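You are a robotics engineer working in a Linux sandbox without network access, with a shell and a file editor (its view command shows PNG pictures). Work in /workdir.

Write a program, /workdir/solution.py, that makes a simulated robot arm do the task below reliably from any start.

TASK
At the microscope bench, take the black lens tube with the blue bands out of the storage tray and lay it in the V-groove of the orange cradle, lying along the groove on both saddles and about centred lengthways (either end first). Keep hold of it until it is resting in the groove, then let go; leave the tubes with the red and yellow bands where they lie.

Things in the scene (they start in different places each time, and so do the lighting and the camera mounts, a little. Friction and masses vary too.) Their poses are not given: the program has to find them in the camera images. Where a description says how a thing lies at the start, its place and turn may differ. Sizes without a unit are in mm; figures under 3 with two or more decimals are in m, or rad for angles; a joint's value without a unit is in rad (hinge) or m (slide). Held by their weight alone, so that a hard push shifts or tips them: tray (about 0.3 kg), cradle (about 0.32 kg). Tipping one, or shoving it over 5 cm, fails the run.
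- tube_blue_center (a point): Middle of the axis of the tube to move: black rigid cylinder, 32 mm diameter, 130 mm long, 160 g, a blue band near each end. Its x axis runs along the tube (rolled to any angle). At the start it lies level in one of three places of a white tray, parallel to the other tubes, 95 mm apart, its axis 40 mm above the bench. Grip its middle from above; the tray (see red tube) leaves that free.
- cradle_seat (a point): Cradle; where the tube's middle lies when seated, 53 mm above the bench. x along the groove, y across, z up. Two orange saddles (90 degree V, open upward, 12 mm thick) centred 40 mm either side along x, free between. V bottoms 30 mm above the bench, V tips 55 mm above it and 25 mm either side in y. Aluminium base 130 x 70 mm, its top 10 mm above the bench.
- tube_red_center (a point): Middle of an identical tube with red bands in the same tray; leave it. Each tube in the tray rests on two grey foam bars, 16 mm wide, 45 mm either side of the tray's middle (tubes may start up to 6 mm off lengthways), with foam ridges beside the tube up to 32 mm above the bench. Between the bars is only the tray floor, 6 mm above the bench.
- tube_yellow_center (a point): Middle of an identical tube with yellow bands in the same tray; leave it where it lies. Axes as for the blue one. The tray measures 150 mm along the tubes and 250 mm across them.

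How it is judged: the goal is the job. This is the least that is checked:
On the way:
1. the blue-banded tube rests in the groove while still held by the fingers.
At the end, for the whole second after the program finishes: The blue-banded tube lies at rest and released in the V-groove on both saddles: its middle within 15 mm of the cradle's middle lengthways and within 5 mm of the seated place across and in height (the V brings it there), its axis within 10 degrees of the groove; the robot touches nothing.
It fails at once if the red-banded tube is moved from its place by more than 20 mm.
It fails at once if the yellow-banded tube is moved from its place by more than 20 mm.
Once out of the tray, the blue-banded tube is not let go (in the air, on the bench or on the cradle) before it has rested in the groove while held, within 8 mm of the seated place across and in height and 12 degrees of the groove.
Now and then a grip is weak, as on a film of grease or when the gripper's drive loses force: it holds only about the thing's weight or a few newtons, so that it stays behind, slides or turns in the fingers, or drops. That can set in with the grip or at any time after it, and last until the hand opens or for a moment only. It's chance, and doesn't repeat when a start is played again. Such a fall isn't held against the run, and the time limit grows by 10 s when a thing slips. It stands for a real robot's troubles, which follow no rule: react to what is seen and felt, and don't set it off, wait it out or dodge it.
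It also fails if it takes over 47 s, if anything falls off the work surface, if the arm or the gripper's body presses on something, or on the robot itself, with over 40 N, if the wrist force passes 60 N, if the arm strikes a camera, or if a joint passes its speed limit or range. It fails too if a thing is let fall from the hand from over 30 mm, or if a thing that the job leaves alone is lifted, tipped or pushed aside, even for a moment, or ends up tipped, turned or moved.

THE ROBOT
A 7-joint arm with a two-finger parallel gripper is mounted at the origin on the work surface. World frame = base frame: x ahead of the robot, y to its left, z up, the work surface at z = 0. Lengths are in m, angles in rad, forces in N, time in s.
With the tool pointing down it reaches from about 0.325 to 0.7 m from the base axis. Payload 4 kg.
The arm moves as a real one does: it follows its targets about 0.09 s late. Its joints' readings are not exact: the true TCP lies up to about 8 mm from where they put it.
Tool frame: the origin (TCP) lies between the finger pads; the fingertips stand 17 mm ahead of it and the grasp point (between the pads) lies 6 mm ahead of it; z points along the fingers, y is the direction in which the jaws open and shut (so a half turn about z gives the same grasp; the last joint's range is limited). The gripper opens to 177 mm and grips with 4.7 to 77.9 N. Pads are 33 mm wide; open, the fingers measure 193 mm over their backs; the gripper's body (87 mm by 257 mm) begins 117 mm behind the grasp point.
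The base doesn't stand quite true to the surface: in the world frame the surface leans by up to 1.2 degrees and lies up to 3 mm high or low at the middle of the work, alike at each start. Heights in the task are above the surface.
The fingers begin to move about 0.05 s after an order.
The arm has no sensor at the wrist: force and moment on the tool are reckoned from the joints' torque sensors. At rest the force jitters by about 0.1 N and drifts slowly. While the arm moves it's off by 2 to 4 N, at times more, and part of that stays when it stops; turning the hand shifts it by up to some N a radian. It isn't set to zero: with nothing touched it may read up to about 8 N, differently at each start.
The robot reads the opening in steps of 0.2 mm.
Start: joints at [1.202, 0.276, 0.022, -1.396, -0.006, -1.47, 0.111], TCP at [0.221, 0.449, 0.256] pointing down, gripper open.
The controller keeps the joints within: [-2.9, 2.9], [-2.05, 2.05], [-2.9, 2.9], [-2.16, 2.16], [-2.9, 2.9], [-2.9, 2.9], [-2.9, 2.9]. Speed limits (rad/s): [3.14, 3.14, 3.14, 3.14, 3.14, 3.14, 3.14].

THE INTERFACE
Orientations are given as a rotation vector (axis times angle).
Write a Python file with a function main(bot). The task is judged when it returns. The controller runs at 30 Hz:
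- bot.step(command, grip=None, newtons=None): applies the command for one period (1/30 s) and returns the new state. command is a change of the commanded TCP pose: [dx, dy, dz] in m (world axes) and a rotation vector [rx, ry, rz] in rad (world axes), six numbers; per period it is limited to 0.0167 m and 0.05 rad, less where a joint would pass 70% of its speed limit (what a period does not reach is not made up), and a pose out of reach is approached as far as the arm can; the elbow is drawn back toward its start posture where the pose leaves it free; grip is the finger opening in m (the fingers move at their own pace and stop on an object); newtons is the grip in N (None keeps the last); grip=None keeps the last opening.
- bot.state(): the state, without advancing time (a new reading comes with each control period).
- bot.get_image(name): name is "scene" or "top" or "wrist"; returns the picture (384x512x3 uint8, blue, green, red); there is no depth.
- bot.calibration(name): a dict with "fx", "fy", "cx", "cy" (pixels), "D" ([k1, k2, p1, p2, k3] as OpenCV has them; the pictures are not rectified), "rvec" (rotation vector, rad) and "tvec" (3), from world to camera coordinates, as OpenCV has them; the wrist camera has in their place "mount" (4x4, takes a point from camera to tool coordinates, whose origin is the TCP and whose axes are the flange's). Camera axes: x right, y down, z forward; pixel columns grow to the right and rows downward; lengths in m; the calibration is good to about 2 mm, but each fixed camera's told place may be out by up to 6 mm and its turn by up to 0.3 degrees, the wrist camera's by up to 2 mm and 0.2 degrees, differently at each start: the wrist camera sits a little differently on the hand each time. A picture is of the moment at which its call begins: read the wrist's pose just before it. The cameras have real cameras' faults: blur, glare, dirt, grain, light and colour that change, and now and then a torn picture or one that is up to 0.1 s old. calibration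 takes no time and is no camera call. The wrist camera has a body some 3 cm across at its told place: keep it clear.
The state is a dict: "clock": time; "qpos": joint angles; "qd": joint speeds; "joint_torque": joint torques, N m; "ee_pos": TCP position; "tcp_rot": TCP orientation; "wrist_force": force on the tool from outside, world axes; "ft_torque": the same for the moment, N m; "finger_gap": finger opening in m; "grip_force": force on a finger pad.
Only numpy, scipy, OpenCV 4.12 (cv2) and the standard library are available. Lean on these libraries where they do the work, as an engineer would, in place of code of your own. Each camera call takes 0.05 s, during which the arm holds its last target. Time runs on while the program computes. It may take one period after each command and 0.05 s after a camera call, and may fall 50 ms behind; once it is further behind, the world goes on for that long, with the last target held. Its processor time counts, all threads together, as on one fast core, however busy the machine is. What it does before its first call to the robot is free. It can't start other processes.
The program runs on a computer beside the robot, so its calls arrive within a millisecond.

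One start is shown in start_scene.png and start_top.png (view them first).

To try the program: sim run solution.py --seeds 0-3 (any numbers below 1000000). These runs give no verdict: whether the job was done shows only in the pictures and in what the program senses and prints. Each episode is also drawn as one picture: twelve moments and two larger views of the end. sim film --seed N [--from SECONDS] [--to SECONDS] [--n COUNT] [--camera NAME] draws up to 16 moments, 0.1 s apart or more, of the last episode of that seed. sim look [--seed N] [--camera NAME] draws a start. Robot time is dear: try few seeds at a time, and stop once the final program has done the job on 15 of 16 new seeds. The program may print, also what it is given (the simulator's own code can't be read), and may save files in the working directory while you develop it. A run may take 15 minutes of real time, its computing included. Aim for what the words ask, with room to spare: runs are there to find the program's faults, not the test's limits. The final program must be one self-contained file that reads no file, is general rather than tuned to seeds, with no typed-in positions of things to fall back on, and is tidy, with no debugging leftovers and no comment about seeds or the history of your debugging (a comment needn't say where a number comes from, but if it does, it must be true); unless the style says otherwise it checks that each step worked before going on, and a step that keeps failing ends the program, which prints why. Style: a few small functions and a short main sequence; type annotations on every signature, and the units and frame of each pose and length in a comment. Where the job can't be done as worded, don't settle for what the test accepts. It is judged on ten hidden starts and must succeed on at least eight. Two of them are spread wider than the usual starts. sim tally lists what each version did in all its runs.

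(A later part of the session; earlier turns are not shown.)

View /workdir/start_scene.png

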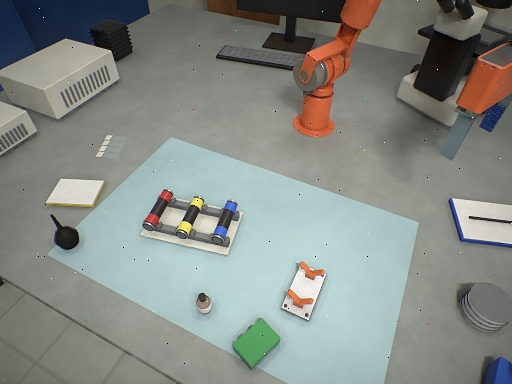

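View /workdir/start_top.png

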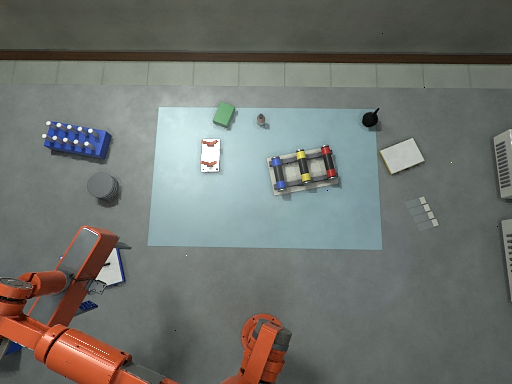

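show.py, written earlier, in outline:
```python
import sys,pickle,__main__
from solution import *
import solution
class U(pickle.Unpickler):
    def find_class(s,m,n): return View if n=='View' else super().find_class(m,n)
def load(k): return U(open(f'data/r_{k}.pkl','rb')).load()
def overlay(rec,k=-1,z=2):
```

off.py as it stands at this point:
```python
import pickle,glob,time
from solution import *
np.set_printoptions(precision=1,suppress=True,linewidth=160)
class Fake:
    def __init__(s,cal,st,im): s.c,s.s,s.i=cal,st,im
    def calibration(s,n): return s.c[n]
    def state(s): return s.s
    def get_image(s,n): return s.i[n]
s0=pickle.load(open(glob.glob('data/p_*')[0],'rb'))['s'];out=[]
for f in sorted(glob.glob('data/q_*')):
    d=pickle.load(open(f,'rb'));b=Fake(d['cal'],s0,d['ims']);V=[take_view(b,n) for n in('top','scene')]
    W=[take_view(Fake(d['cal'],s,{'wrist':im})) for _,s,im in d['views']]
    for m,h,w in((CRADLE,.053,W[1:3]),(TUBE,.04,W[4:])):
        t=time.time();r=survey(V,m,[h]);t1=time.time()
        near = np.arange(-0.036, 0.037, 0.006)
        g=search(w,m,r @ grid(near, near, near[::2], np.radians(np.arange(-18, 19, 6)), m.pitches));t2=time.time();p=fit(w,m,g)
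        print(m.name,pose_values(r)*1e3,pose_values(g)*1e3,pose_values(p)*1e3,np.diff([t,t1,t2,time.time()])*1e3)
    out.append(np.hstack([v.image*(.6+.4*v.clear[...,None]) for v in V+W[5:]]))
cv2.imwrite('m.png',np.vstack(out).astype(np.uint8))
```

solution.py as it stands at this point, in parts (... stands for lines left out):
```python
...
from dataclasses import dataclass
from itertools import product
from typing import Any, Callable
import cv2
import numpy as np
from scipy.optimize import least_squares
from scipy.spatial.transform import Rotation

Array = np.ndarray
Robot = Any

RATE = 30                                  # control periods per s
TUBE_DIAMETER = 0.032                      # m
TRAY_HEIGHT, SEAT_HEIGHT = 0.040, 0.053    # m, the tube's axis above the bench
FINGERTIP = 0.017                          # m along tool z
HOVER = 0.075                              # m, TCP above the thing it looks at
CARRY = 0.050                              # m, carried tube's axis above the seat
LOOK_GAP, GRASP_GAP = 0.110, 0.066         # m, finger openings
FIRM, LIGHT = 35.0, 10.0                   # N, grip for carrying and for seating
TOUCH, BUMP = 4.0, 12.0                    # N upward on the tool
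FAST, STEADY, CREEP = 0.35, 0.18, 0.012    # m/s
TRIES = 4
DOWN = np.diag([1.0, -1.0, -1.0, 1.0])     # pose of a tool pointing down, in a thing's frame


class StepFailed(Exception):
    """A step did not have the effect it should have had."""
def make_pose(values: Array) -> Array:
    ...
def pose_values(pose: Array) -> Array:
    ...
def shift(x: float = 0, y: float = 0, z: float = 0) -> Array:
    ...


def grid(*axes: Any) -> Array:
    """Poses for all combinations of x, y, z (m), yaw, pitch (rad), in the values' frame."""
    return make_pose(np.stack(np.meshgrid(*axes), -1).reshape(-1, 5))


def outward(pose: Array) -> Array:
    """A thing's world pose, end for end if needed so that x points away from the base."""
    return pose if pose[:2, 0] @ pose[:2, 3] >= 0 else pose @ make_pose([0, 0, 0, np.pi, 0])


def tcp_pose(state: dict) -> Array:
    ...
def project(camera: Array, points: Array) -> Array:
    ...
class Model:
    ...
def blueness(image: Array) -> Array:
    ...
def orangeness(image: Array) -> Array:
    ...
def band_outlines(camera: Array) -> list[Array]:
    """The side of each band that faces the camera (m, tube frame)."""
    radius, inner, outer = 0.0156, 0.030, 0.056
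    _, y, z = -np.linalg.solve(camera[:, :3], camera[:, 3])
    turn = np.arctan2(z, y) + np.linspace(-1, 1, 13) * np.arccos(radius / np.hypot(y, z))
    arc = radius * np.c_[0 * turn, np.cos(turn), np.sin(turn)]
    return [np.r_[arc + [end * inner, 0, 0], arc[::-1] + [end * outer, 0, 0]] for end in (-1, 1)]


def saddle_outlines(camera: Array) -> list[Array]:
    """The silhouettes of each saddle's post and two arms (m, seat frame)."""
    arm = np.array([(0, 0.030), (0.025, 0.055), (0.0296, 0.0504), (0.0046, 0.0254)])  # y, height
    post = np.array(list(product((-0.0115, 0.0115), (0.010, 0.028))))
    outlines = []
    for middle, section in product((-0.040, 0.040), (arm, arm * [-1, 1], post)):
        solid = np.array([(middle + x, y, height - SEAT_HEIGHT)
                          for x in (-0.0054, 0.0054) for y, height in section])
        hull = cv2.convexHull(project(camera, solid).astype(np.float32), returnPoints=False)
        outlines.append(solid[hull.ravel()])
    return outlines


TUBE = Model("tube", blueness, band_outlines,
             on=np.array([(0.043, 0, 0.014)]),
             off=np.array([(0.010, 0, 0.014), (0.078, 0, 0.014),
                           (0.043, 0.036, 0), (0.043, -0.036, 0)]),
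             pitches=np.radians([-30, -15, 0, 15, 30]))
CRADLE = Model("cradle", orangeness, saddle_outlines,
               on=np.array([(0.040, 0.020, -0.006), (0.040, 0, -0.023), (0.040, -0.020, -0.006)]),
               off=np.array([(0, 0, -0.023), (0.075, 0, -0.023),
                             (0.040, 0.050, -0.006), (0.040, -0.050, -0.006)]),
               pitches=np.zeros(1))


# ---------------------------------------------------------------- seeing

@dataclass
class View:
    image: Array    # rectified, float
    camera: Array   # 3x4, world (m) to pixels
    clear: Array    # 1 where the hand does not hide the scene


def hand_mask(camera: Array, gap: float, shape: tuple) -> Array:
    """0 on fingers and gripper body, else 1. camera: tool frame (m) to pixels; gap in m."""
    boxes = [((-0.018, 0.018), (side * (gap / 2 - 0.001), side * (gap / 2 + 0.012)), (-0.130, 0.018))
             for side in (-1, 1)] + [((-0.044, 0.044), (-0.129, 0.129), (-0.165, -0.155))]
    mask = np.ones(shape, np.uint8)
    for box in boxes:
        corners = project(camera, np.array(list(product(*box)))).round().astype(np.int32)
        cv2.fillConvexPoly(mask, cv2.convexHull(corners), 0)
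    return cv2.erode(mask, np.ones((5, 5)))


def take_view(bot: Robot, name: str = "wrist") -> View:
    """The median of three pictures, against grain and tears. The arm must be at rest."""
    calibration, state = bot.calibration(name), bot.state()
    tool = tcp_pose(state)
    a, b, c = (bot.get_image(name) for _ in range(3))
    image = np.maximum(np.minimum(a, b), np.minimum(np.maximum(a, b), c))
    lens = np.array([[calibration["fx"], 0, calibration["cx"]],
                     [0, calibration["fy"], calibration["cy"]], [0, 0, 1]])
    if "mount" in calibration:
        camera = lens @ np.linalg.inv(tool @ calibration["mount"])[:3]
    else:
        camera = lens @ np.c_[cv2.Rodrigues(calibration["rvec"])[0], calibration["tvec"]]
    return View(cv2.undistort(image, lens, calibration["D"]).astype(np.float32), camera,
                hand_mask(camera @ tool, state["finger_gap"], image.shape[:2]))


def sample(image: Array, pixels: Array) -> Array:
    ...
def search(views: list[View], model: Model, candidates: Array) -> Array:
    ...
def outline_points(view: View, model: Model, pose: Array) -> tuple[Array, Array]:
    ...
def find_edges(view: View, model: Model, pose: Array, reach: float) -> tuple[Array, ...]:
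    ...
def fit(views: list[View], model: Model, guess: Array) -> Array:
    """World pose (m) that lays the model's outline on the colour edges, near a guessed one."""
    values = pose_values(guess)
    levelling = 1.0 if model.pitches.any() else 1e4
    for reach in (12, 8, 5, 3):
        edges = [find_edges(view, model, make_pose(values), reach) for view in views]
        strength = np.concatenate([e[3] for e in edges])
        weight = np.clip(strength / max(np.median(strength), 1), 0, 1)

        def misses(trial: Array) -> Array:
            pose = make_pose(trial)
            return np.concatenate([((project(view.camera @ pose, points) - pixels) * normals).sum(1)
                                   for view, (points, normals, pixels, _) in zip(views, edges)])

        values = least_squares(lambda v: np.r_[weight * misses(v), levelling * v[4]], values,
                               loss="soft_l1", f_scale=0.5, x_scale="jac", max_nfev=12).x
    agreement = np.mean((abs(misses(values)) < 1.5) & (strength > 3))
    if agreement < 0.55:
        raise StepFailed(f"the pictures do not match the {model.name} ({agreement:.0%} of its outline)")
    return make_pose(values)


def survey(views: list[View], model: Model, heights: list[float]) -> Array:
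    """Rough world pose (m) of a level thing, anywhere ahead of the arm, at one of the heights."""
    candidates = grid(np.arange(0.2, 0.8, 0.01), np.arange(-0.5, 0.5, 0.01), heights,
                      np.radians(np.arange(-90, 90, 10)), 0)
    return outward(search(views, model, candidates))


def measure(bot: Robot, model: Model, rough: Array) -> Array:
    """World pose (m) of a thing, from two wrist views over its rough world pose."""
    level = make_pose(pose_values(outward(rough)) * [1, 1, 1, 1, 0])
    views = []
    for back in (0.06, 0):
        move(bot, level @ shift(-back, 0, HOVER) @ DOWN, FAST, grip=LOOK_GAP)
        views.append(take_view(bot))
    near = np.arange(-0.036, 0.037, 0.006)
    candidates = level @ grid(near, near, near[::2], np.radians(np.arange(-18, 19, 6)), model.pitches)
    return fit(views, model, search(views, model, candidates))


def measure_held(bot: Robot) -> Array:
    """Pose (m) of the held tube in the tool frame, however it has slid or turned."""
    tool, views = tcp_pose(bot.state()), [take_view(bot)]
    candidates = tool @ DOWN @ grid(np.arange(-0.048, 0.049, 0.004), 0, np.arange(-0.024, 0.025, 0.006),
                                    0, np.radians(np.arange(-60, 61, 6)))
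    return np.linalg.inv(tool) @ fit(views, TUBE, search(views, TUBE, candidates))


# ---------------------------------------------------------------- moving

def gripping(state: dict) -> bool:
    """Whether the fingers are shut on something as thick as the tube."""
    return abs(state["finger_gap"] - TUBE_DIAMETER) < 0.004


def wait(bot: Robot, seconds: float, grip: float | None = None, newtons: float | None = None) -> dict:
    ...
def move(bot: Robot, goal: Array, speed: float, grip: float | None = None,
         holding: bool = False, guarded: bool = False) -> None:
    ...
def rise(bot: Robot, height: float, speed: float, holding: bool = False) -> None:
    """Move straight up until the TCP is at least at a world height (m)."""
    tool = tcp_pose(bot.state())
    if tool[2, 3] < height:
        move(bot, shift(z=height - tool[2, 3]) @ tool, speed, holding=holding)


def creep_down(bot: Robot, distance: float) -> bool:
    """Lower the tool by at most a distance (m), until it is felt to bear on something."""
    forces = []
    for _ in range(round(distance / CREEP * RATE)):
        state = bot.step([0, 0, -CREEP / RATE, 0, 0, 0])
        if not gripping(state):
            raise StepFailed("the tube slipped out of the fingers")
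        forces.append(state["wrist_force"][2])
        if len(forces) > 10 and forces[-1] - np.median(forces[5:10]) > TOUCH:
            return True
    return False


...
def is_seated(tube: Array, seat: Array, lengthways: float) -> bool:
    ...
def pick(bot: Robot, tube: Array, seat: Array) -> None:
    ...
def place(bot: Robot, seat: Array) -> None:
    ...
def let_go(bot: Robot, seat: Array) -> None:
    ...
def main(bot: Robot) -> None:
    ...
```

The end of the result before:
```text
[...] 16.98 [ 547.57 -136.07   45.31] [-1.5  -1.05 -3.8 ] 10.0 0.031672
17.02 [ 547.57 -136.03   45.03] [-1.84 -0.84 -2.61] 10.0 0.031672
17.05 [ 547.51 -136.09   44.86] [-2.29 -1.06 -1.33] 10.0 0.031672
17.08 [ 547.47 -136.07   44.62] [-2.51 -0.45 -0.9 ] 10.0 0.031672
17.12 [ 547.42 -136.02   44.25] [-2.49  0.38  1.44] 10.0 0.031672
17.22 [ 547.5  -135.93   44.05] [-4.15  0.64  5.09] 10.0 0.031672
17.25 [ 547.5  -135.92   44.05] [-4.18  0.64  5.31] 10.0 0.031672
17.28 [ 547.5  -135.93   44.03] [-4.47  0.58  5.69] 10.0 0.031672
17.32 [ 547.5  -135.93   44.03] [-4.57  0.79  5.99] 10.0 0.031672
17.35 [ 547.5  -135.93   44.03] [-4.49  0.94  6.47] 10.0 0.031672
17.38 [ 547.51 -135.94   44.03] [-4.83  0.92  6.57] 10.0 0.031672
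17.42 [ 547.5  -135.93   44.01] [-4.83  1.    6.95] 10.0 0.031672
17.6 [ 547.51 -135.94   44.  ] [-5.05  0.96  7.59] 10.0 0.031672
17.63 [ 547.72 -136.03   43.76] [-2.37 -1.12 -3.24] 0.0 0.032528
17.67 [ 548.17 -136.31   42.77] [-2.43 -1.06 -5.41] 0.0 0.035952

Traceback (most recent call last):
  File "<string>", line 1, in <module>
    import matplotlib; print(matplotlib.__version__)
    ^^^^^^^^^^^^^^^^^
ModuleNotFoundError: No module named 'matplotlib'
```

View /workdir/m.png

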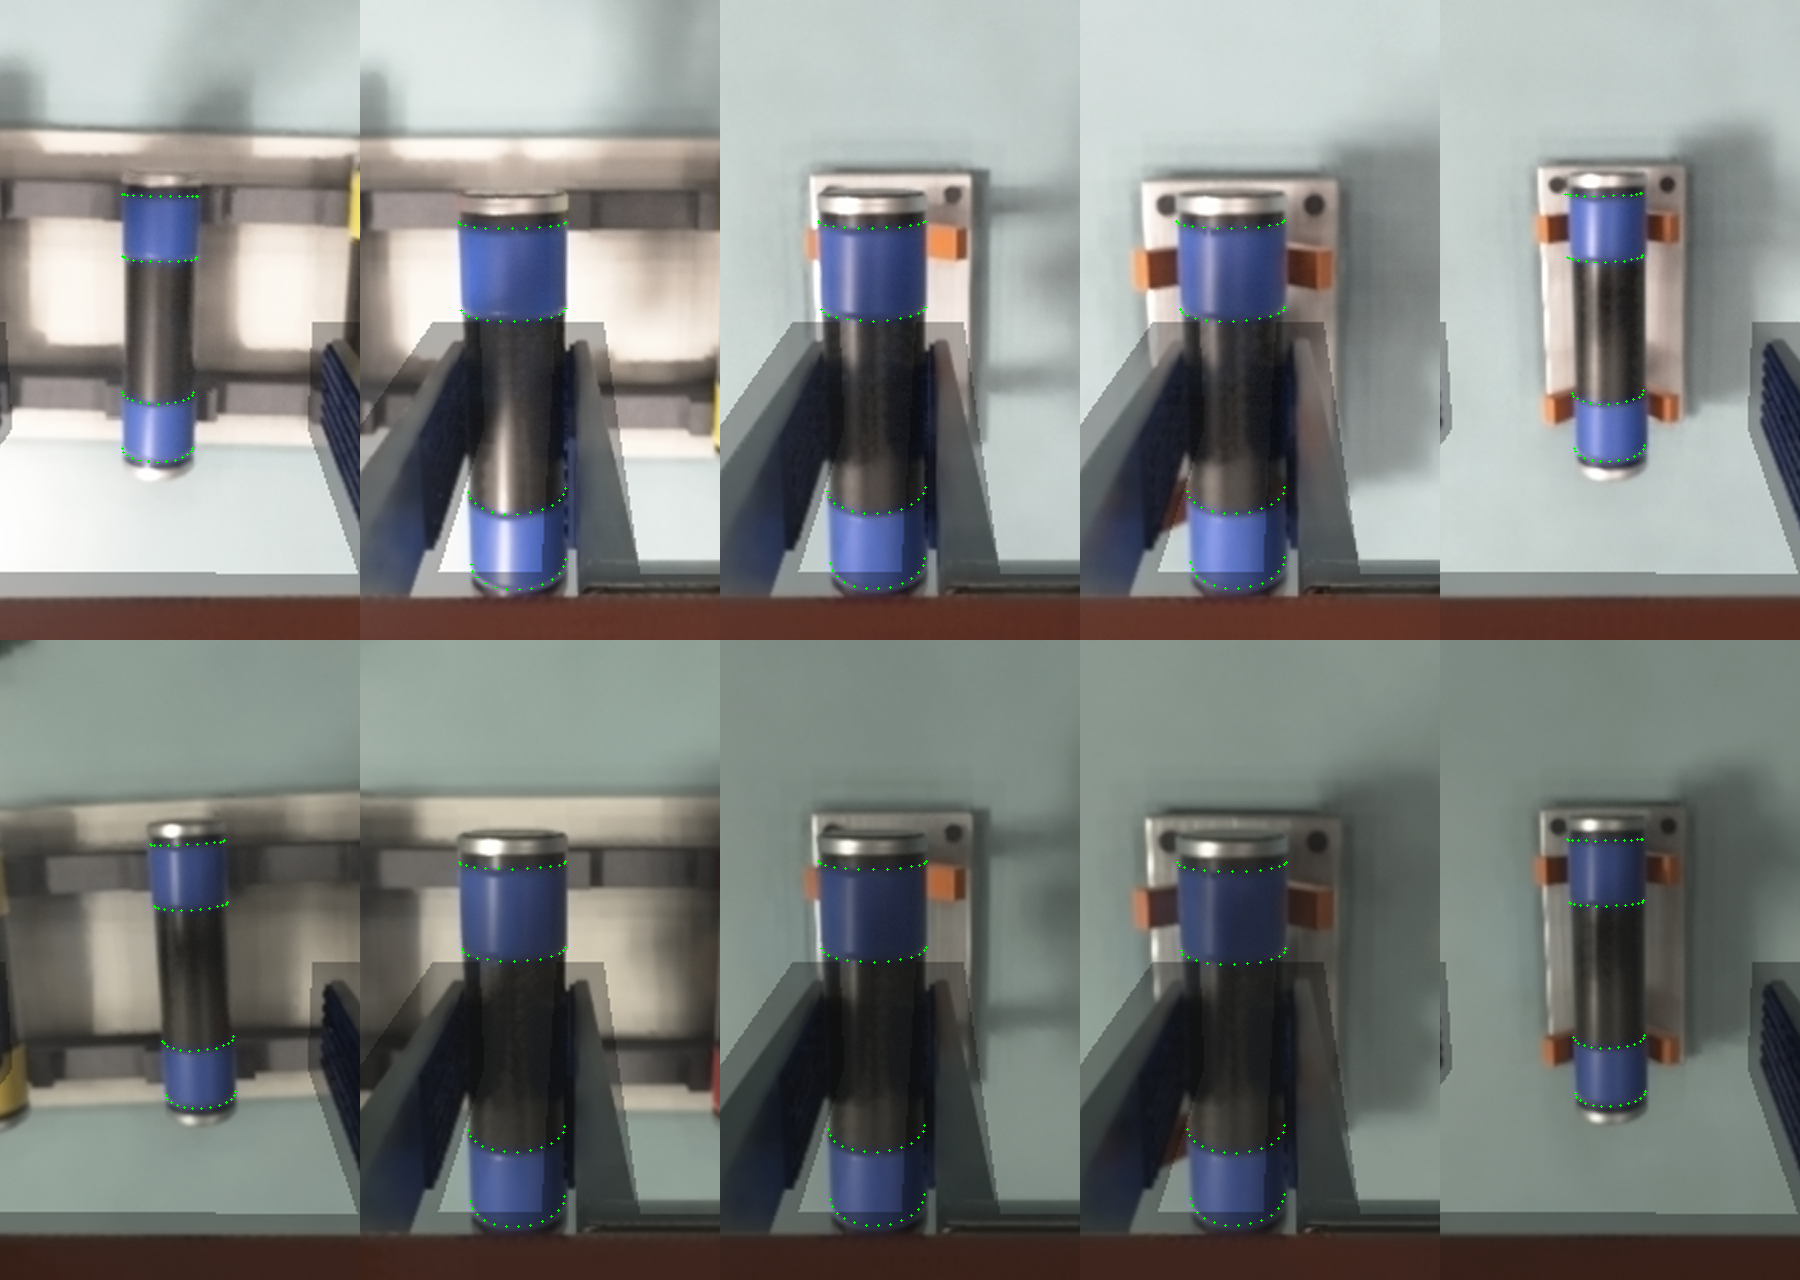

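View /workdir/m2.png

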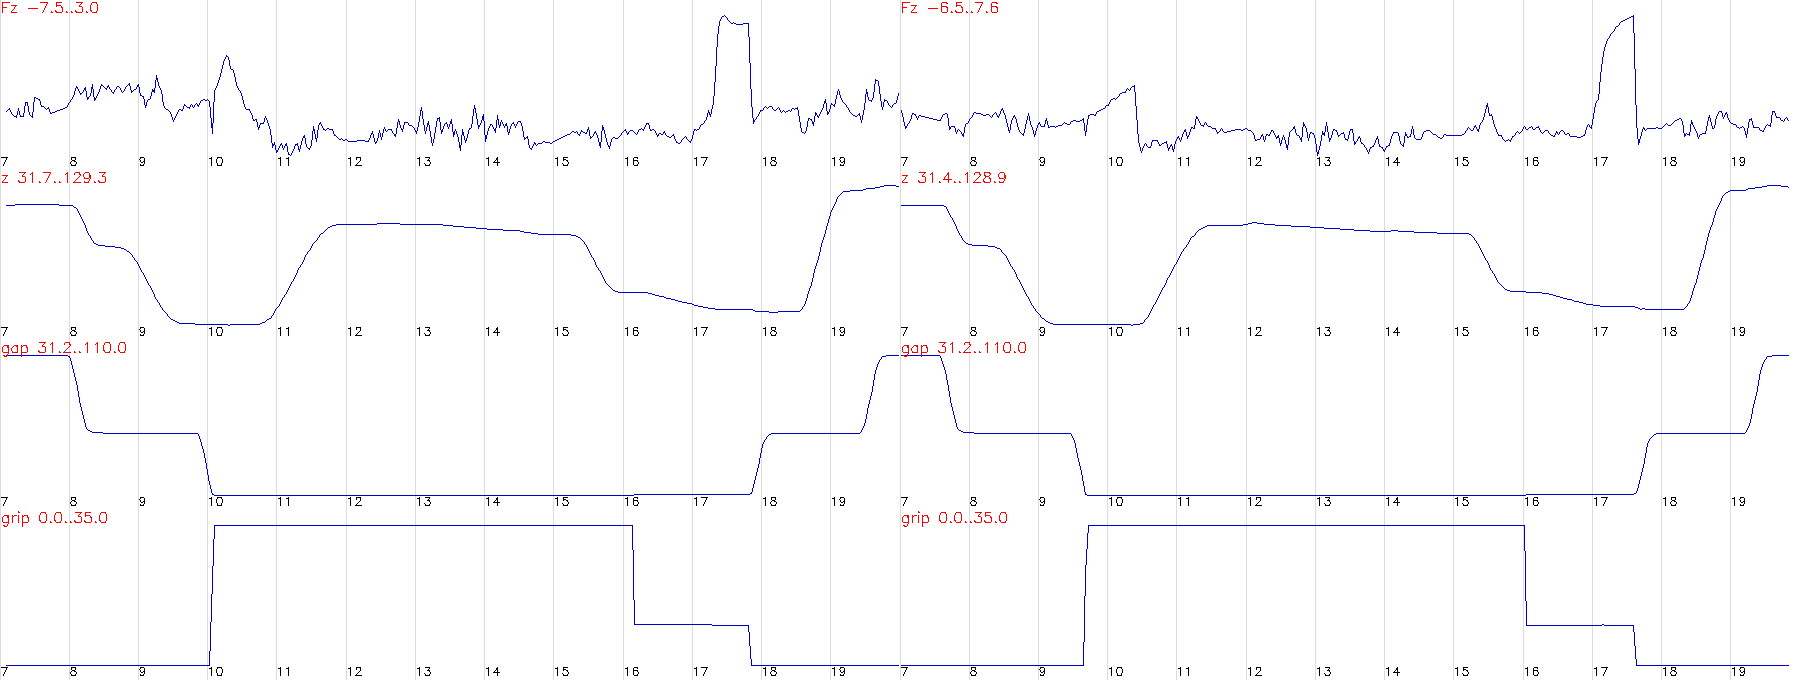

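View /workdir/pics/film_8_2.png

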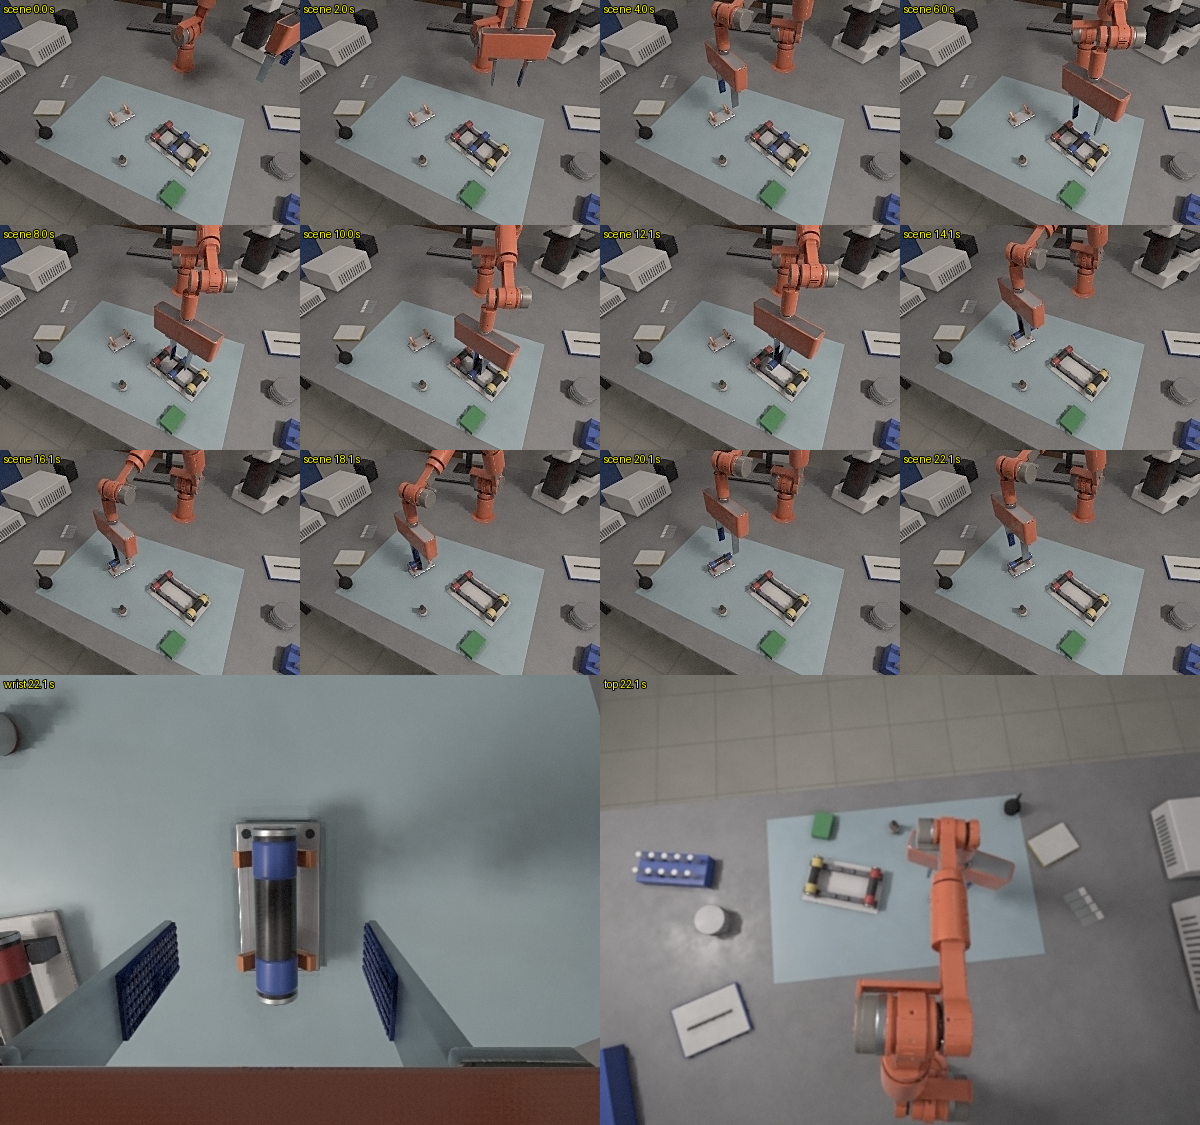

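```bash
cd /workdir; python3 - <<'E'
s=open('solution.py').read()
def rep(a,b):
    global s
    assert a in s,a
    s=s.replace(a,b)
rep("LOOK_GAP, GRASP_GAP = 0.110, 0.066 ","LOOK_GAP, GRASP_GAP = 0.110, 0.048 ")
rep("0.35, 0.18, 0.012 ","0.35, 0.18, 0.009 ")
rep("TRIES = 4","LEVEL = np.radians(4)                      # rad, the least pitch the wrist camera can tell\nTRIES = 5")
rep("HOVER = 0.075                              # m, TCP above the thing it looks at","HOVER, OVERLOOK = 0.125, 0.250             # m, world height of the TCP to measure, to search")
rep("def outward(",'''def levelled(pose: Array) -> Array:
    """A world pose with its pitch and roll taken out."""
    return make_pose(pose_values(pose) * [1, 1, 1, 1, 0])


def outward(''')
rep("(gap / 2 - 0.001)","gap / 2")
rep("(-0.165, -0.155)","(-0.167, -0.157)")
rep("np.ones((5, 5))","np.ones((3, 3))")
rep('''on=np.array([(0.043, 0, 0.014)]),
             off=np.array([(0.010, 0, 0.014), (0.078, 0, 0.014),
                           (0.043, 0.036, 0), (0.043, -0.036, 0)]),''','''on=np.array([(0.036, 0, 0.016), (0.050, 0.008, 0.012), (0.050, -0.008, 0.012)]),
             off=np.array([(0.020, 0, 0.016), (0.066, 0, 0.016),
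                           (0.043, 0.026, 0), (0.043, -0.026, 0)]),''')
rep('''    levelling = 1.0 if model.pitches.any() else 1e4
    for reach in (12, 8, 5, 3):
''','''    for reach in (14, 10, 7, 5, 3):
        level = not model.pitches.any() or (reach == 3 and abs(values[4]) < LEVEL)
''')
rep("levelling * v[4]]","(1e4 if level else 1) * v[4]]")
a=s.index("def measure(bot");b=s.index("def measure_held")
s=s[:a]+'''def measure(bot: Robot, model: Model, rough: Array) -> Array:
    """World pose (m) of a thing, from two wrist views over its rough world pose."""
    rough, views = levelled(outward(rough)), []
    for back in (0.06, 0):
        move(bot, rough @ shift(-back, 0, HOVER - rough[2, 3]) @ DOWN, FAST, grip=LOOK_GAP)
        views.append(take_view(bot))
    near = np.arange(-0.036, 0.037, 0.006)
    candidates = rough @ grid(near, near, near[::2], np.radians(np.arange(-18, 19, 6)), model.pitches)
    return fit(views, model, search(views, model, candidates))


def look_around(bot: Robot, model: Model, heights: list[float]) -> Array:
    """Rough world pose (m) of a lost thing, seen by all cameras once the empty hand is raised."""
    rise(bot, HOVER, STEADY)
    tool = pose_values(tcp_pose(bot.state()))
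    move(bot, make_pose([*tool[:2], OVERLOOK, tool[3], 0]) @ DOWN, FAST, grip=LOOK_GAP)
    return survey([take_view(bot, name) for name in ("top", "scene", "wrist")], model, heights)


'''+s[b:]
rep("np.arange(-0.024, 0.025, 0.006)","np.arange(-0.03, 0.025, 0.006)")
rep('''    """Whether the fingers are shut on something as thick as the tube."""
    return abs(state["finger_gap"] - TUBE_DIAMETER) < 0.004''','''    """Whether the fingers are shut on the tube, even if only by their tips."""
    return 0.6 * TUBE_DIAMETER < state["finger_gap"] < TUBE_DIAMETER + 0.004''')
a=s.index("def creep_down")
s=s[:a]+'''def creep_down(bot: Robot, distance: float) -> None:
    """Lower the held tube by at most a distance (m), until it bears steadily on something."""
    forces, bearing = [], 0
    while distance > 0 and bearing < 8:
        step = 0 if bearing else CREEP / RATE
        state = bot.step([0, 0, -step, 0, 0, 0])
        if not gripping(state):
            raise StepFailed("the tube slipped out of the fingers")
        distance -= step
        forces.append(state["wrist_force"][2])
        touching = len(forces) > 10 and forces[-1] - np.median(forces[5:10]) > TOUCH
        bearing = bearing + 1 if touching else 0


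# ---------------------------------------------------------------- the job

def check_seated(tube: Array, seat: Array, lengthways: float) -> None:
    """Fail unless the tube lies in the groove, centred within `lengthways` (m); world poses."""
    offset = np.linalg.inv(seat) @ tube
    if np.any(abs(offset[:3, 3]) > [lengthways, 0.0035, 0.006]) or abs(offset[0, 0]) < np.cos(0.1):
        raise StepFailed(f"the tube is not seated: {(1000 * offset[:3, 3]).round()} mm off")


def find_seat(bot: Robot, rough: Array) -> Array:
    """World pose (m) of the seat; it is searched for anew if it is not at the rough pose."""
    try:
        return measure(bot, CRADLE, rough)
    except StepFailed:
        return measure(bot, CRADLE, look_around(bot, CRADLE, [SEAT_HEIGHT]))


def grasp(bot: Robot, tube: Array, seat: Array) -> None:
    """Grip the tube's middle from above, as deep as the bench allows; world poses (m)."""
    above_bench = tube[2, 3] - (seat[2, 3] - SEAT_HEIGHT)
    tips_below_axis = np.clip(above_bench - 0.014, 0.008, 0.021)
    goal = tube @ shift(z=FINGERTIP - tips_below_axis) @ DOWN
    move(bot, goal @ shift(z=-0.055), STEADY, grip=GRASP_GAP)
    move(bot, goal, STEADY / 2, guarded=True)
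    if np.linalg.norm(bot.state()["ee_pos"] - goal[:3, 3]) > 0.005:
        raise StepFailed("the tube is out of reach")
    if not gripping(wait(bot, 0.4, grip=0, newtons=FIRM)):
        wait(bot, 0.4, grip=GRASP_GAP)
        raise StepFailed("the fingers did not shut on the tube")


def carry(bot: Robot, seat: Array) -> None:
    """Lift the held tube, level it if it has turned, and bring it over the seat (world pose, m)."""
    wait(bot, 0.1, newtons=FIRM)
    rise(bot, seat[2, 3] + CARRY, STEADY / 2, holding=True)
    held = measure_held(bot)
    tube = tcp_pose(bot.state()) @ held
    sag = max(seat[2, 3] + CARRY - tube[2, 3], 0)
    if abs(pose_values(tube)[4]) > LEVEL or sag > 0.010:
        move(bot, shift(z=sag) @ levelled(tube) @ np.linalg.inv(held), STEADY, holding=True)
    move(bot, shift(z=CARRY) @ seat @ np.linalg.inv(held), STEADY, holding=True)


def lay_down(bot: Robot, seat: Array) -> None:
    """Lower the held tube until it rests in the seat (world pose, m), and keep hold of it."""
    tool_on_tube = np.linalg.inv(measure_held(bot))
    along = tool_on_tube[0, 3]
    spare_saddles = np.clip(along, -0.012, 0.012) - along  # m, keeps the fingers between them
    move(bot, seat @ shift(spare_saddles, 0, 0.008) @ tool_on_tube, STEADY / 2, holding=True, guarded=True)
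    wait(bot, 0.1, newtons=LIGHT)  # a light grip lets the tube pivot onto both saddles
    creep_down(bot, 0.018)
    check_seated(tcp_pose(wait(bot, 0.1)) @ measure_held(bot), seat, lengthways=0.028)
    if not gripping(bot.state()):
        raise StepFailed("the tube slipped out of the fingers")


def let_go(bot: Robot, seat: Array) -> None:
    """Open the fingers, withdraw upward and see that the tube is in the seat (world pose, m)."""
    if wait(bot, 0.4, grip=GRASP_GAP)["finger_gap"] < TUBE_DIAMETER + 0.010:
        raise StepFailed("the fingers did not open")
    rise(bot, HOVER, STEADY)
    check_seated(measure(bot, TUBE, seat), seat, lengthways=0.010)


def main(bot: Robot) -> None:
    """Do the job; after a failed step go on with the tube in hand, or find it again."""
    views = [take_view(bot, name) for name in ("top", "scene")]
    seat, tube = survey(views, CRADLE, [SEAT_HEIGHT]), survey(views, TUBE, [TRAY_HEIGHT])  # world, m
    for attempt in range(TRIES):
        try:
            if not gripping(bot.state()):
                if attempt:
                    tube = look_around(bot, TUBE, [TUBE_DIAMETER / 2, SEAT_HEIGHT])
                seat = find_seat(bot, seat)
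                grasp(bot, measure(bot, TUBE, tube), seat)
            carry(bot, seat)
            lay_down(bot, seat)
            let_go(bot, seat)
            print("Done: the tube lies in the cradle.")
            return
        except StepFailed as reason:
            print(f"Try {attempt + 1} failed at {wait(bot, 0.3)['clock']:.1f} s: {reason}.")
    print(f"Giving up after {TRIES} tries.")
'''
open('solution.py','w').write(s)
h=open('harness.txt').read()
a=h.index('_seated=');b=h.index('_sv=')
h=h[:a]+'''_seated=check_seated
def check_seated(t,s,lengthways):
    print('  seated?',pose_values(np.linalg.inv(s)@t)*1e3); _seated(t,s,lengthways)
'''+h[b:]
h=h.replace("print(f\"{st['clock']:.1f} {model.name} guess\",pose_values(guess)*1e3,'fit'","print(f\"{st['clock']:.1f} {model.name} g{st['grip_force']:.0f}\",'fit'")
open('harness.txt','w').write(h)
E
cat > off2.py <<'E'
from show import *
import time,inspect,solution
exec(inspect.getsource(fit).replace("return make_pose(values)","return make_pose(values),agreement").replace('agreement < 0.55','False'))
np.set_printoptions(precision=1,suppress=True,linewidth=160)
class Fake:
    def __init__(s,st): s.s=st
for k in sys.argv[1:]:
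    d=load(k);seat=d['fits'][0][3];print(k)
    for name,V,g,p,st in d['fits']:
        V=[View(v.image.astype(np.float32),v.camera,v.clear) for v in V];m=TUBE if name=='tube' else CRADLE
        if len(V)==1:
            tool=tcp_pose(st);V[0].clear=hand_mask(V[0].camera@tool,st['finger_gap'],(384,512))
            g=search(V,TUBE,tool @ DOWN @ grid(np.arange(-0.048, 0.049, 0.004), 0, np.arange(-0.03, 0.025, 0.006),0, np.radians(np.arange(-60, 61, 6))))
        q,a=fit(V,m,g);print(name,pose_values(np.linalg.inv(q)@g)*1e3,pose_values(q)*1e3,pose_values(DOWN@np.linalg.inv(tcp_pose(st))@q)*1e3,round(a,2))
    near = np.arange(-0.036, 0.037, 0.006)
    g=search(V,CRADLE,seat@grid(near, near, near[::2], np.radians(np.arange(-18, 19, 6)), 0))
    q,a=fit(V,CRADLE,g);print('occluded cradle',pose_values(np.linalg.inv(seat)@g)*1e3,pose_values(np.linalg.inv(seat)@q)*1e3,a)
E
python3 off2.py 47613 77194 98854; python3 off.py
```

```text
47613
cradle [ 0.8  0.6  2.  45.4 -0. ] [ 587.6 -182.9   51.   233.8    0. ] [-11.3   0.  -77.8  61.9   0.3] 0.91
tube [ -0.8  -3.8   3.8  26.7 261.8] [ 542.2  103.3   36.2 -375.8   -0. ] [  2.5   3.2 -79.  -31.   -1.6] 0.9
tube [   7.4    0.8   11.7    2.  -105.7] [ 542.3  102.5  108.3 -375.5   -0. ] [ 0.5 -0.8  6.3 -2.1  1. ] 0.93
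tube [ -4.8   0.5 -12.6   2.2 101.1] [ 587.7 -182.9  101.1  235.1   -0. ] [ 0.8 -0.5  6.6 -2.2  3.6] 0.93
tube [ -8.9   0.4 -18.5   0.  211.5] [ 587.6 -183.5   49.3  234.9   -0. ] [ 0.8 -0.5  6.5 -0.2 -2.1] 0.89
tube [ -0.3  -6.2   1.9  -5.2 261.8] [ 587.7 -182.7   49.1  238.6   -0. ] [  2.1   0.6 -76.9   5.5  -2.8] 0.7
occluded cradle [ 6.  0. 12. -0. -0.] [ 2.   0.7 -1.3  6.2 -0. ] 0.2563176895306859
77194
cradle [ -1.   -2.2  -1.2 -20.6  -0. ] [421.2 200.1  54.2 -84.2   0. ] [  2.2 -10.3 -74.2 -86.2  -1.3] 0.82
tube [ -3.6  -6.8   6.1   6.3 523.6] [ 632.4 -243.2   33.9  691.9    0. ] [-13.1  -6.2 -80.7  -4.2  -2.3] 0.91
tube [-3.2 -1.2 -7.5 -3.7 -0.3] [ 631.4 -241.5  106.   698.2    0.1] [-0.8  1.3  1.5  3.7  0.3] 0.86
tube [ 4.4 -0.8  5.9  3.4  4.4] [421.1 200.3 103.4 -86.8   0. ] [-0.4  0.8  0.1 -3.4 -4.4] 0.95
tube [   8.7   -1.    12.2    0.8 -105.6] [422.6 200.3  53.6 -83.    0. ] [-0.7  1.  -0.2 -1.1  0.8] 0.92
tube [ -1.1  -1.1   2.  102.5 261.8] [422.4 201.1  52.1 -82.4   0. ] [  2.5   2.4 -76.5   1.3  -2.4] 0.93
occluded cradle [-0.  0. -0.  0. -0.] [-0.5  0.8 -0.6  1.9 -0. ] 0.39492753623188404
98854
cradle [ 0.4  0.3 -9.7 23.5 -0. ] [ 548.4 -137.5   50.7 -442.4    0. ] [ -5.2 -11.2 -76.8  82.   -2.2] 0.89
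tube [ -2.9  -2.3  -7.5  54.8 261.9] [ 593.7  182.2   35.5 -299.2   -0.1] [ -1.9  -9.3 -79.   48.1  -3. ] 0.91
tube [ -8.4   0.7 -17.3   2.8 209.1] [ 593.8  181.3  106.3 -301.7   -0.1] [ 0.4 -0.7  5.3 -2.7  0.3] 0.9
tube [ -4.6   0.6  -6.    5.6 111. ] [ 548.7 -137.4  101.3 -442.7   -0.1] [ 0.6 -0.7  6.  -5.5 -6.3] 0.88
tube [ -4.7   0.6  -6.1   4.1 132.6] [ 547.9 -136.8   50.2 -441.    -0. ] [  0.5  -0.6   6.2  -4.  -27.9] 0.88
tube [ -4.5  -0.8  -7.8  -5.2 261.8] [ 547.4 -136.1   46.5 -437.4   -0. ] [  0.1   0.5 -78.8   5.4  -2.3] 0.84
occluded cradle [ 6.  0. 24. -0.  0.] [ 1.4  0.8 -2.7  1.  -0. ] 0.33579335793357934
cradle [ 600.  -180.    53.   174.5   -0. ] [ 588.2 -182.1   53.   279.3   -0. ] [ 588.3 -183.5   51.7  236.8    0. ] [291.1  30.6  53.5]
tube [ 550.   110.    40.  -349.1    0. ] [ 542.3  106.4   28.  -349.1   -0. ] [ 542.1  103.2   37.2 -376.2    0.2] [254.3 104.   43.9]
cradle [ 560.  -130.    53.  -523.6    0. ] [ 548.8 -137.4   41.  -418.9   -0. ] [ 549.2 -137.6   51.9 -442.8    0. ] [289.7  29.4  45.2]
tube [ 600.   190.    40.  -349.1    0. ] [ 590.3  180.8   28.  -244.3  261.8] [ 593.6  182.1   35.6 -298.4   -0.1] [231.4  93.3  33.9]
cradle [420. 210.  53.   0.  -0.] [ 420.   198.    53.  -104.7   -0. ] [420.5 200.9  54.6 -85.    0. ] [260.1  25.2  42.5]
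tube [ 640.  -240.    40.   698.1   -0. ] [ 635.4 -243.9   40.   698.1   -0. ] [ 633.  -243.3   35.5  690.7    0. ] [252.5  87.   32.8]
```

```bash
cd /workdir; python3 - <<'E'
s=open('solution.py').read()
def rep(a,b):
    global s
    assert a in s,a
    s=s.replace(a,b)
rep("0.0156, 0.030, 0.056","0.0155, 0.0298, 0.0556")
rep("TUBE_DIAMETER = 0.032                      # m","TUBE_DIAMETER, TUBE_LENGTH = 0.032, 0.130  # m")
a=s.index("def hand_mask");b=s.index("def take_view")
s=s[:a]+'''def blank(mask: Array, camera: Array, corners: Array) -> Array:
    """A copy of a mask, 0 on a convex solid; corners (m) in the camera matrix's frame."""
    hull = cv2.convexHull(project(camera, corners).round().astype(np.int32))
    return cv2.polylines(cv2.fillConvexPoly(mask.copy(), hull, 0), [hull], True, 0, 2)


def hand_mask(camera: Array, gap: float, shape: tuple) -> Array:
    """0 on fingers and gripper body, else 1. camera: tool frame (m) to pixels; gap in m."""
    body = (-0.044, 0.044), (-0.129, 0.129), (-0.167, -0.157)
    fingers = [((-0.018, 0.018), (side * gap / 2, side * (gap / 2 + 0.012)), (-0.130, 0.018))
               for side in (-1, 1)]
    mask = np.ones(shape, np.uint8)
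    for box in (body, *fingers):
        mask = blank(mask, camera, np.array(list(product(*box))))
    return mask


def without_tube(views: list[View], tube: Array) -> list[View]:
    """The views with what the tube hides marked as unseen; tube: world pose (m)."""
    corners = np.array([(end * TUBE_LENGTH, np.cos(turn) * TUBE_DIAMETER, np.sin(turn) * TUBE_DIAMETER)
                        for end in (-1, 1) for turn in np.linspace(0, 2 * np.pi, 17)]) / 2
    return [View(v.image, v.camera, blank(v.clear, v.camera @ tube, corners)) for v in views]


'''+s[b:]
rep("# 1 where the hand does not hide the scene","# 1 where nothing known is in the way")
a=s.index("def measure(bot");b=s.index("def look_around")
s=s[:a]+'''def inspect(bot: Robot, rough: Array) -> list[View]:
    """Two wrist views of a thing, from over its rough world pose (m)."""
    views = []
    for back in (0.06, 0):
        goal = levelled(outward(rough)) @ shift(-back, 0, HOVER - rough[2, 3]) @ DOWN
        move(bot, goal, FAST, grip=LOOK_GAP)
        views.append(take_view(bot))
    return views


def measure(views: list[View], model: Model, rough: Array) -> Array:
    """World pose (m) of a thing, from wrist views and its rough, level world pose."""
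    near = np.arange(-0.036, 0.037, 0.006)
    candidates = rough @ grid(near, near, near[::2], np.radians(np.arange(-18, 19, 6)), model.pitches)
    return outward(fit(views, model, search(views, model, candidates)))


'''+s[b:]
a=s.index("def find_seat");b=s.index("def grasp")
s=s[:a]+'''def find_seat(bot: Robot, rough: Array) -> Array:
    """World pose (m) of the seat; it is searched for anew if it is not at the rough pose."""
    try:
        return measure(inspect(bot, rough), CRADLE, rough)
    except StepFailed:
        rough = look_around(bot, CRADLE, [SEAT_HEIGHT])
        return measure(inspect(bot, rough), CRADLE, rough)


'''+s[b:]
rep("move(bot, goal @ shift(z=-0.055), STEADY, grip=GRASP_GAP)","move(bot, goal @ shift(z=-0.075), FAST, grip=GRASP_GAP)")
rep('''    check_seated(measure(bot, TUBE, seat), seat, lengthways=0.010)
''','''    views = inspect(bot, seat)
    tube = measure(views, TUBE, seat)
    check_seated(tube, measure(without_tube(views, tube), CRADLE, seat), lengthways=0.010)
''')
a=s.index("def main(")
s=s[:a]+'''def transfer(bot: Robot, rough: Array, seat: Array) -> None:
    """Take the tube from its rough world pose to the seat (world pose, m). After a failed
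    step, go on with the tube in hand, or find it again wherever it has come to lie."""
    for attempt in range(TRIES):
        try:
            if not gripping(bot.state()):
                if attempt:
                    rough = look_around(bot, TUBE, [TUBE_DIAMETER / 2, SEAT_HEIGHT])
                tube = measure(inspect(bot, rough), TUBE, rough)
                if np.linalg.norm(tube[:3, 3] - seat[:3, 3]) < 0.15:  # it may have hit the cradle
                    seat = measure(without_tube(inspect(bot, seat), tube), CRADLE, seat)
                grasp(bot, tube, seat)
            carry(bot, seat)
            lay_down(bot, seat)
            let_go(bot, seat)
            return
        except StepFailed as reason:
            print(f"Try {attempt + 1} failed at {wait(bot, 0.3)['clock']:.1f} s: {reason}.")
    raise StepFailed(f"all {TRIES} tries failed")


def main(bot: Robot) -> None:
    try:
        views = [take_view(bot, name) for name in ("top", "scene")]
        rough_tube = survey(views, TUBE, [TRAY_HEIGHT])               # world pose, m
        seat = find_seat(bot, survey(views, CRADLE, [SEAT_HEIGHT]))   # world pose, m
        transfer(bot, rough_tube, seat)
        print("Done: the tube lies in the cradle.")
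    except StepFailed as reason:
        print(f"Giving up: {reason}.")
'''
rep("agreement < 0.55","agreement < 0.5")
open('solution.py','w').write(s)
s=open('off2.py').read()
s=s.replace("import time,inspect,solution\nexec(inspect.getsource","import time,inspect as I,solution\nexec(I.getsource").replace("< 0.55","< 0.5")
s=s.replace("    near = np","    tube=q;V0=V;V=without_tube(V,q)\n    near = np")
s+='''    for m,off in((CRADLE,shift(0.08,0.0)),(TUBE,shift(0,-.07)),(TUBE,shift(.09,0)),(CRADLE,shift(0,-.07))):
        try: print('   wrong',m.name,round(fit(V0,m,seat@off)[1],2),end='')
        except StepFailed as e: print(e)
    print()
'''
open('off2.py','w').write(s)
E
python3 off2.py 47613 77194 98854 | grep -v '^tube'; cat solution.py harness.txt > dev.py; sim run dev.py --seeds 3-8
```

```text
47613
cradle [ 0.8  0.6  2.  45.4 -0. ] [ 587.6 -182.9   51.   233.8    0. ] [-11.3   0.  -77.8  61.9   0.3] 0.91
occluded cradle [ 6.  0. 12. -0. -0.] [ 2.   0.4  0.5  6.8 -0. ] 0.6638655462184874
   wrong cradle 0.2   wrong tube 0.03   wrong tube 0.48   wrong cradle 0.15
77194
cradle [ -1.   -2.2  -1.2 -20.6  -0. ] [421.2 200.1  54.2 -84.2   0. ] [  2.2 -10.3 -74.2 -86.2  -1.3] 0.82
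occluded cradle [-0.  0. -0.  0. -0.] [-0.5  0.8 -0.5  1.7 -0. ] 0.9243697478991597
   wrong cradle 0.26   wrong tube 0.0   wrong tube 0.62the cradle is out of sight

98854
cradle [ 0.4  0.3 -9.7 23.5 -0. ] [ 548.4 -137.5   50.7 -442.4    0. ] [ -5.2 -11.2 -76.8  82.   -2.2] 0.89
occluded cradle [ 6.  0. 24. -0.  0.] [ 1.3  0.5 -1.3  0.8 -0. ] 0.8305084745762712
   wrong cradle 0.25   wrong tube 0.08   wrong tube 0.6the cradle is out of sight

seed 3: ran (23.39 s, 0.57 s of it while the program computed)
  peaks (forces smoothed over 0.04 s; joint_speed as a share of its limit): {'wrist_N': 6.26, 'joint_speed': 0.28}
  printed:
    survey tube [ 410.  -250.    40.  -174.5    0. ]
    survey cradle [ 560.   200.    53.  -349.1    0. ]
    3.8 cradle g0 fit [ 551.8  195.8   53.4 -337.4    0. ] tool [ -4.9  -6.1 -72.2  10.   -1.5]
    7.3 tube g0 fit [ 400.9 -253.2   39.8  -93.7   -0. ] tool [ -7.2  -4.1 -85.   83.2  -2.3]
    11.6 tube g35 fit [ 402.  -253.1  110.4  -94.5    0.2] tool [ 0.8 -0.3  6.3 -1.1  0.5]
    16.2 tube g35 fit [ 551.7  196.2  102.7 -334.1   -0. ] tool [ 0.6 -0.1  5.7  1.9  0.9]
    18.9 tube g10 fit [ 552.   196.8   51.3 -330.6    0. ] tool [ 0.3 -0.1  5.   4.5  2. ]
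      seated? [-0.1  0.9 -2.1  6.8  0. ]
    21.9 tube g0 fit [ 552.3  197.3   53.6 -336.9    0. ] tool [  1.6   1.2 -71.   -0.4  -2. ]
    22.0 cradle g0 fit [ 551.8  197.1   53.4 -337.6   -0. ] tool [  1.2   0.6 -71.1  -1.8  -1.9]
      seated? [0.4 0.3 0.1 0.7 0. ]
    Done: the tube lies in the cradle.
    key 61994
seed 4: ran (25.46 s, 0.61 s of it while the program computed)
  peaks (forces smoothed over 0.04 s; joint_speed as a share of its limit): {'wrist_N': 8.2, 'joint_speed': 0.26}
  printed:
    survey tube [ 540.   200.    40.  -174.5    0. ]
    survey cradle [ 580.  -300.    53.  -349.1    0. ]
    5.6 cradle g0 fit [ 575.3 -303.2   49.4 -318.6    0. ] tool [ -2.6  -4.5 -76.3  31.1   0.6]
    9.2 tube g0 fit [ 534.7  194.    36.3 -111.2    0. ] tool [ -2.7  -6.4 -88.6  62.3  -2.9]
    13.5 tube g35 fit [ 535.6  193.3  103.9 -114.1   -0.2] tool [ 0.9 -0.6  4.5 -2.4  0.5]
    18.2 tube g35 fit [ 575.8 -303.2  100.3 -316.8   -0. ] tool [ 0.9 -0.6  5.6 -1.2  0.8]
    21.0 tube g10 fit [ 575.5 -302.9   48.6 -318.9   -0. ] tool [ 1.1 -0.5  5.7 -1.   1.3]
      seated? [ 0.   0.4 -0.8 -0.4 -0. ]
    24.0 tube g0 fit [ 574.3 -301.8   44.7 -313.1   -0. ] tool [  0.1   0.4 -80.2   5.   -2.2]
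    24.1 cradle g0 fit [ 576.3 -303.    46.8 -318.     0. ] tool [  2.3   0.1 -78.    0.3  -2.3]
      seated? [-2.3  0.5 -2.1  4.9 -0. ]
    Done: the tube lies in the cradle.
    key 69798
seed 5: ran (20.68 s, 0.6 s of it while the program computed)
  peaks (forces smoothed over 0.04 s; joint_speed as a share of its limit): {'wrist_N': 8.07, 'joint_speed': 0.31}
  printed:
    survey tube [450. -50.  40.   0.  -0.]
    survey cradle [ 640.   100.    53.  -523.6    0. ]
    4.2 cradle g0 fit [ 632.7   98.6   49.4 -453.9    0. ] tool [ -5.2  -4.6 -76.5  68.8   0.3]
    6.7 tube g0 fit [449.9 -53.   37.3  43.6   0.1] tool [  1.   -3.7 -87.8  43.1  -1.3]
    11.1 tube g35 fit [451.6 -53.3 106.2  36.3   0.1] tool [ 1.8 -0.3  6.7 -8.8 -0.1]
    13.6 tube g35 fit [ 632.7   99.3   99.6 -457.3   -0.6] tool [  1.4  -0.3   6.9 -12.6  -0.2]
    16.2 tube g10 fit [ 633.8   98.8   49.2 -454.9   -0.5] tool [  1.8  -0.4   6.3 -14.1   1.9]
      seated? [ 0.9  0.7 -0.3 -1.  -0.5]
    19.2 tube g0 fit [ 632.4   99.6   49.8 -446.4    0. ] tool [  1.    0.6 -75.1   6.4  -2. ]
    19.3 cradle g0 fit [ 632.9   99.5   49.6 -445.9   -0. ] tool [  1.5   0.6 -75.1   6.7  -2. ]
      seated? [-0.6 -0.1  0.2 -0.5  0. ]
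    Done: the tube lies in the cradle.
    key 14432
seed 6: ran (21.72 s, 0.71 s of it while the program computed)
  peaks (forces smoothed over 0.04 s; joint_speed as a share of its limit): {'wrist_N': 8.28, 'joint_speed': 0.23}
  printed:
    survey tube [ 490.   140.    40.  -174.5    0. ]
    survey cradle [ 610.   -80.    53.  -174.5    0. ]
    4.8 cradle g0 fit [ 602.4  -84.3   52.2 -160.8    0. ] tool [ -5.6  -5.2 -73.3  14.3  -0.1]
    7.4 tube g0 fit [ 484.9  137.8   38.3 -124.3    0. ] tool [ -3.4  -3.1 -86.8  47.8  -1.7]
    11.8 tube g35 fit [ 484.8  136.9  108.2 -123.1   -0. ] tool [ 0.  -0.9  6.   1.5  0.3]
    14.4 tube g35 fit [ 602.5  -83.8  102.  -157.7   -0. ] tool [-0.3 -0.9  5.9  3.3  0.4]
    17.3 tube g10 fit [ 602.5  -84.3   49.2 -159.2   -0. ] tool [-0.4 -0.5  4.8  5.1  1.9]
      seated? [ 0.1  0.1 -3.   1.6 -0. ]
    20.3 tube g0 fit [ 602.5  -84.4   50.1 -163.4    0. ] tool [  1.5  -1.3 -74.7  -4.3  -1.9]
    20.4 cradle g0 fit [ 603.2  -85.    52.1 -162.2    0. ] tool [  2.2  -2.3 -72.6  -4.1  -2. ]
      seated? [-0.8  0.5 -2.  -1.2  0. ]
    Done: the tube lies in the cradle.
    key 26579
seed 7: ran (23.47 s, 0.56 s of it while the program computed)
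  peaks (forces smoothed over 0.04 s; joint_speed as a share of its limit): {'wrist_N': 7.08, 'joint_speed': 0.23}
  printed:
    survey tube [ 530.  -300.    40.  -349.1    0. ]
    survey cradle [430.  270.   53.  349.1  -0. ]
    3.1 cradle g0 fit [423.5 266.6  52.  327.9   0. ] tool [ -6.6  -0.8 -73.3 -21.6  -0.5]
    6.9 tube g0 fit [ 522.5 -302.7   36.4 -356.9    0. ] tool [ -4.8  -4.8 -89.5  -6.4  -0.1]
    11.2 tube g35 fit [ 525.  -302.2  110.7 -355.1    0. ] tool [ 1.4  0.   7.3 -0.4  2.9]
    16.7 tube g35 fit [422.9 266.2 100.4 330.9   0.4] tool [ 1.  -0.3  5.9  2.8  2.6]
    19.1 tube g10 fit [424.3 267.3  54.7 326.2   0. ] tool [ 1.3 -0.1  6.6 -0.8  4.2]
      seated? [ 0.9  0.5  2.6 -1.6 -0. ]
    22.1 tube g0 fit [423.4 267.2  52.6 328.9   0. ] tool [  1.8   0.2 -71.7  -0.2  -2.9]
    22.1 cradle g0 fit [423.9 267.2  52.6 328.3   0. ] tool [  2.4   0.3 -71.7  -0.6  -3.6]
      seated? [-0.4  0.2  0.   0.5  0. ]
    Done: the tube lies in the cradle.
    key 25081
seed 8: ran (23.32 s, 0.84 s of it while the program computed)
  peaks (forces smoothed over 0.04 s; joint_speed as a share of its limit): {'wrist_N': 10.64, 'joint_speed': 0.26}
  printed:
    survey tube [420.  170.   40.  174.5  -0. ]
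    survey cradle [ 640.  -110.    53.  -174.5    0. ]
    5.0 cradle g0 fit [ 630.5 -110.7   52.  -122.9    0. ] tool [ -8.4  -2.3 -74.   52.    0.7]
    8.1 tube g0 fit [413.7 162.7  39.3 162.6  -0. ] tool [ -6.3  -6.5 -85.5 -13.3  -2.4]
    12.4 tube g35 fit [414.1 162.6 108.  161.3   0.3] tool [ 0.7 -0.   5.9 -1.  -0. ]
    15.9 tube g35 fit [ 631.6 -110.9  103.2 -117.7    0. ] tool [ 1.2 -0.4  7.5  3.7  0.1]
    18.8 tube g10 fit [ 630.3 -110.1   49.4 -111.1   -0.4] tool [ 0.8 -0.6  6.3 13.1  1.5]
      seated? [-0.3  0.6 -2.6 11.8 -0.4]
    21.9 tube g0 fit [ 630.  -109.5   47.6 -122.     0. ] tool [  0.9   1.4 -77.2   1.7  -2.3]
    21.9 cradle g0 fit [ 632.3 -110.1   49.9 -123.6    0. ] tool [  3.1   1.  -74.8  -0.2  -2.3]
      seated? [-2.3  0.3 -2.2  1.6  0. ]
    Done: the tube lies in the cradle.
    key 97039
seed 3 drawn, picture: /workdir/pics/film_14_3.png
seed 4 drawn, picture: /workdir/pics/film_14_4.png
seed 5 drawn, picture: /workdir/pics/film_14_5.png
seed 6 drawn, picture: /workdir/pics/film_14_6.png
seed 7 drawn, picture: /workdir/pics/film_14_7.png
seed 8 drawn, picture: /workdir/pics/film_14_8.png
6 run
```

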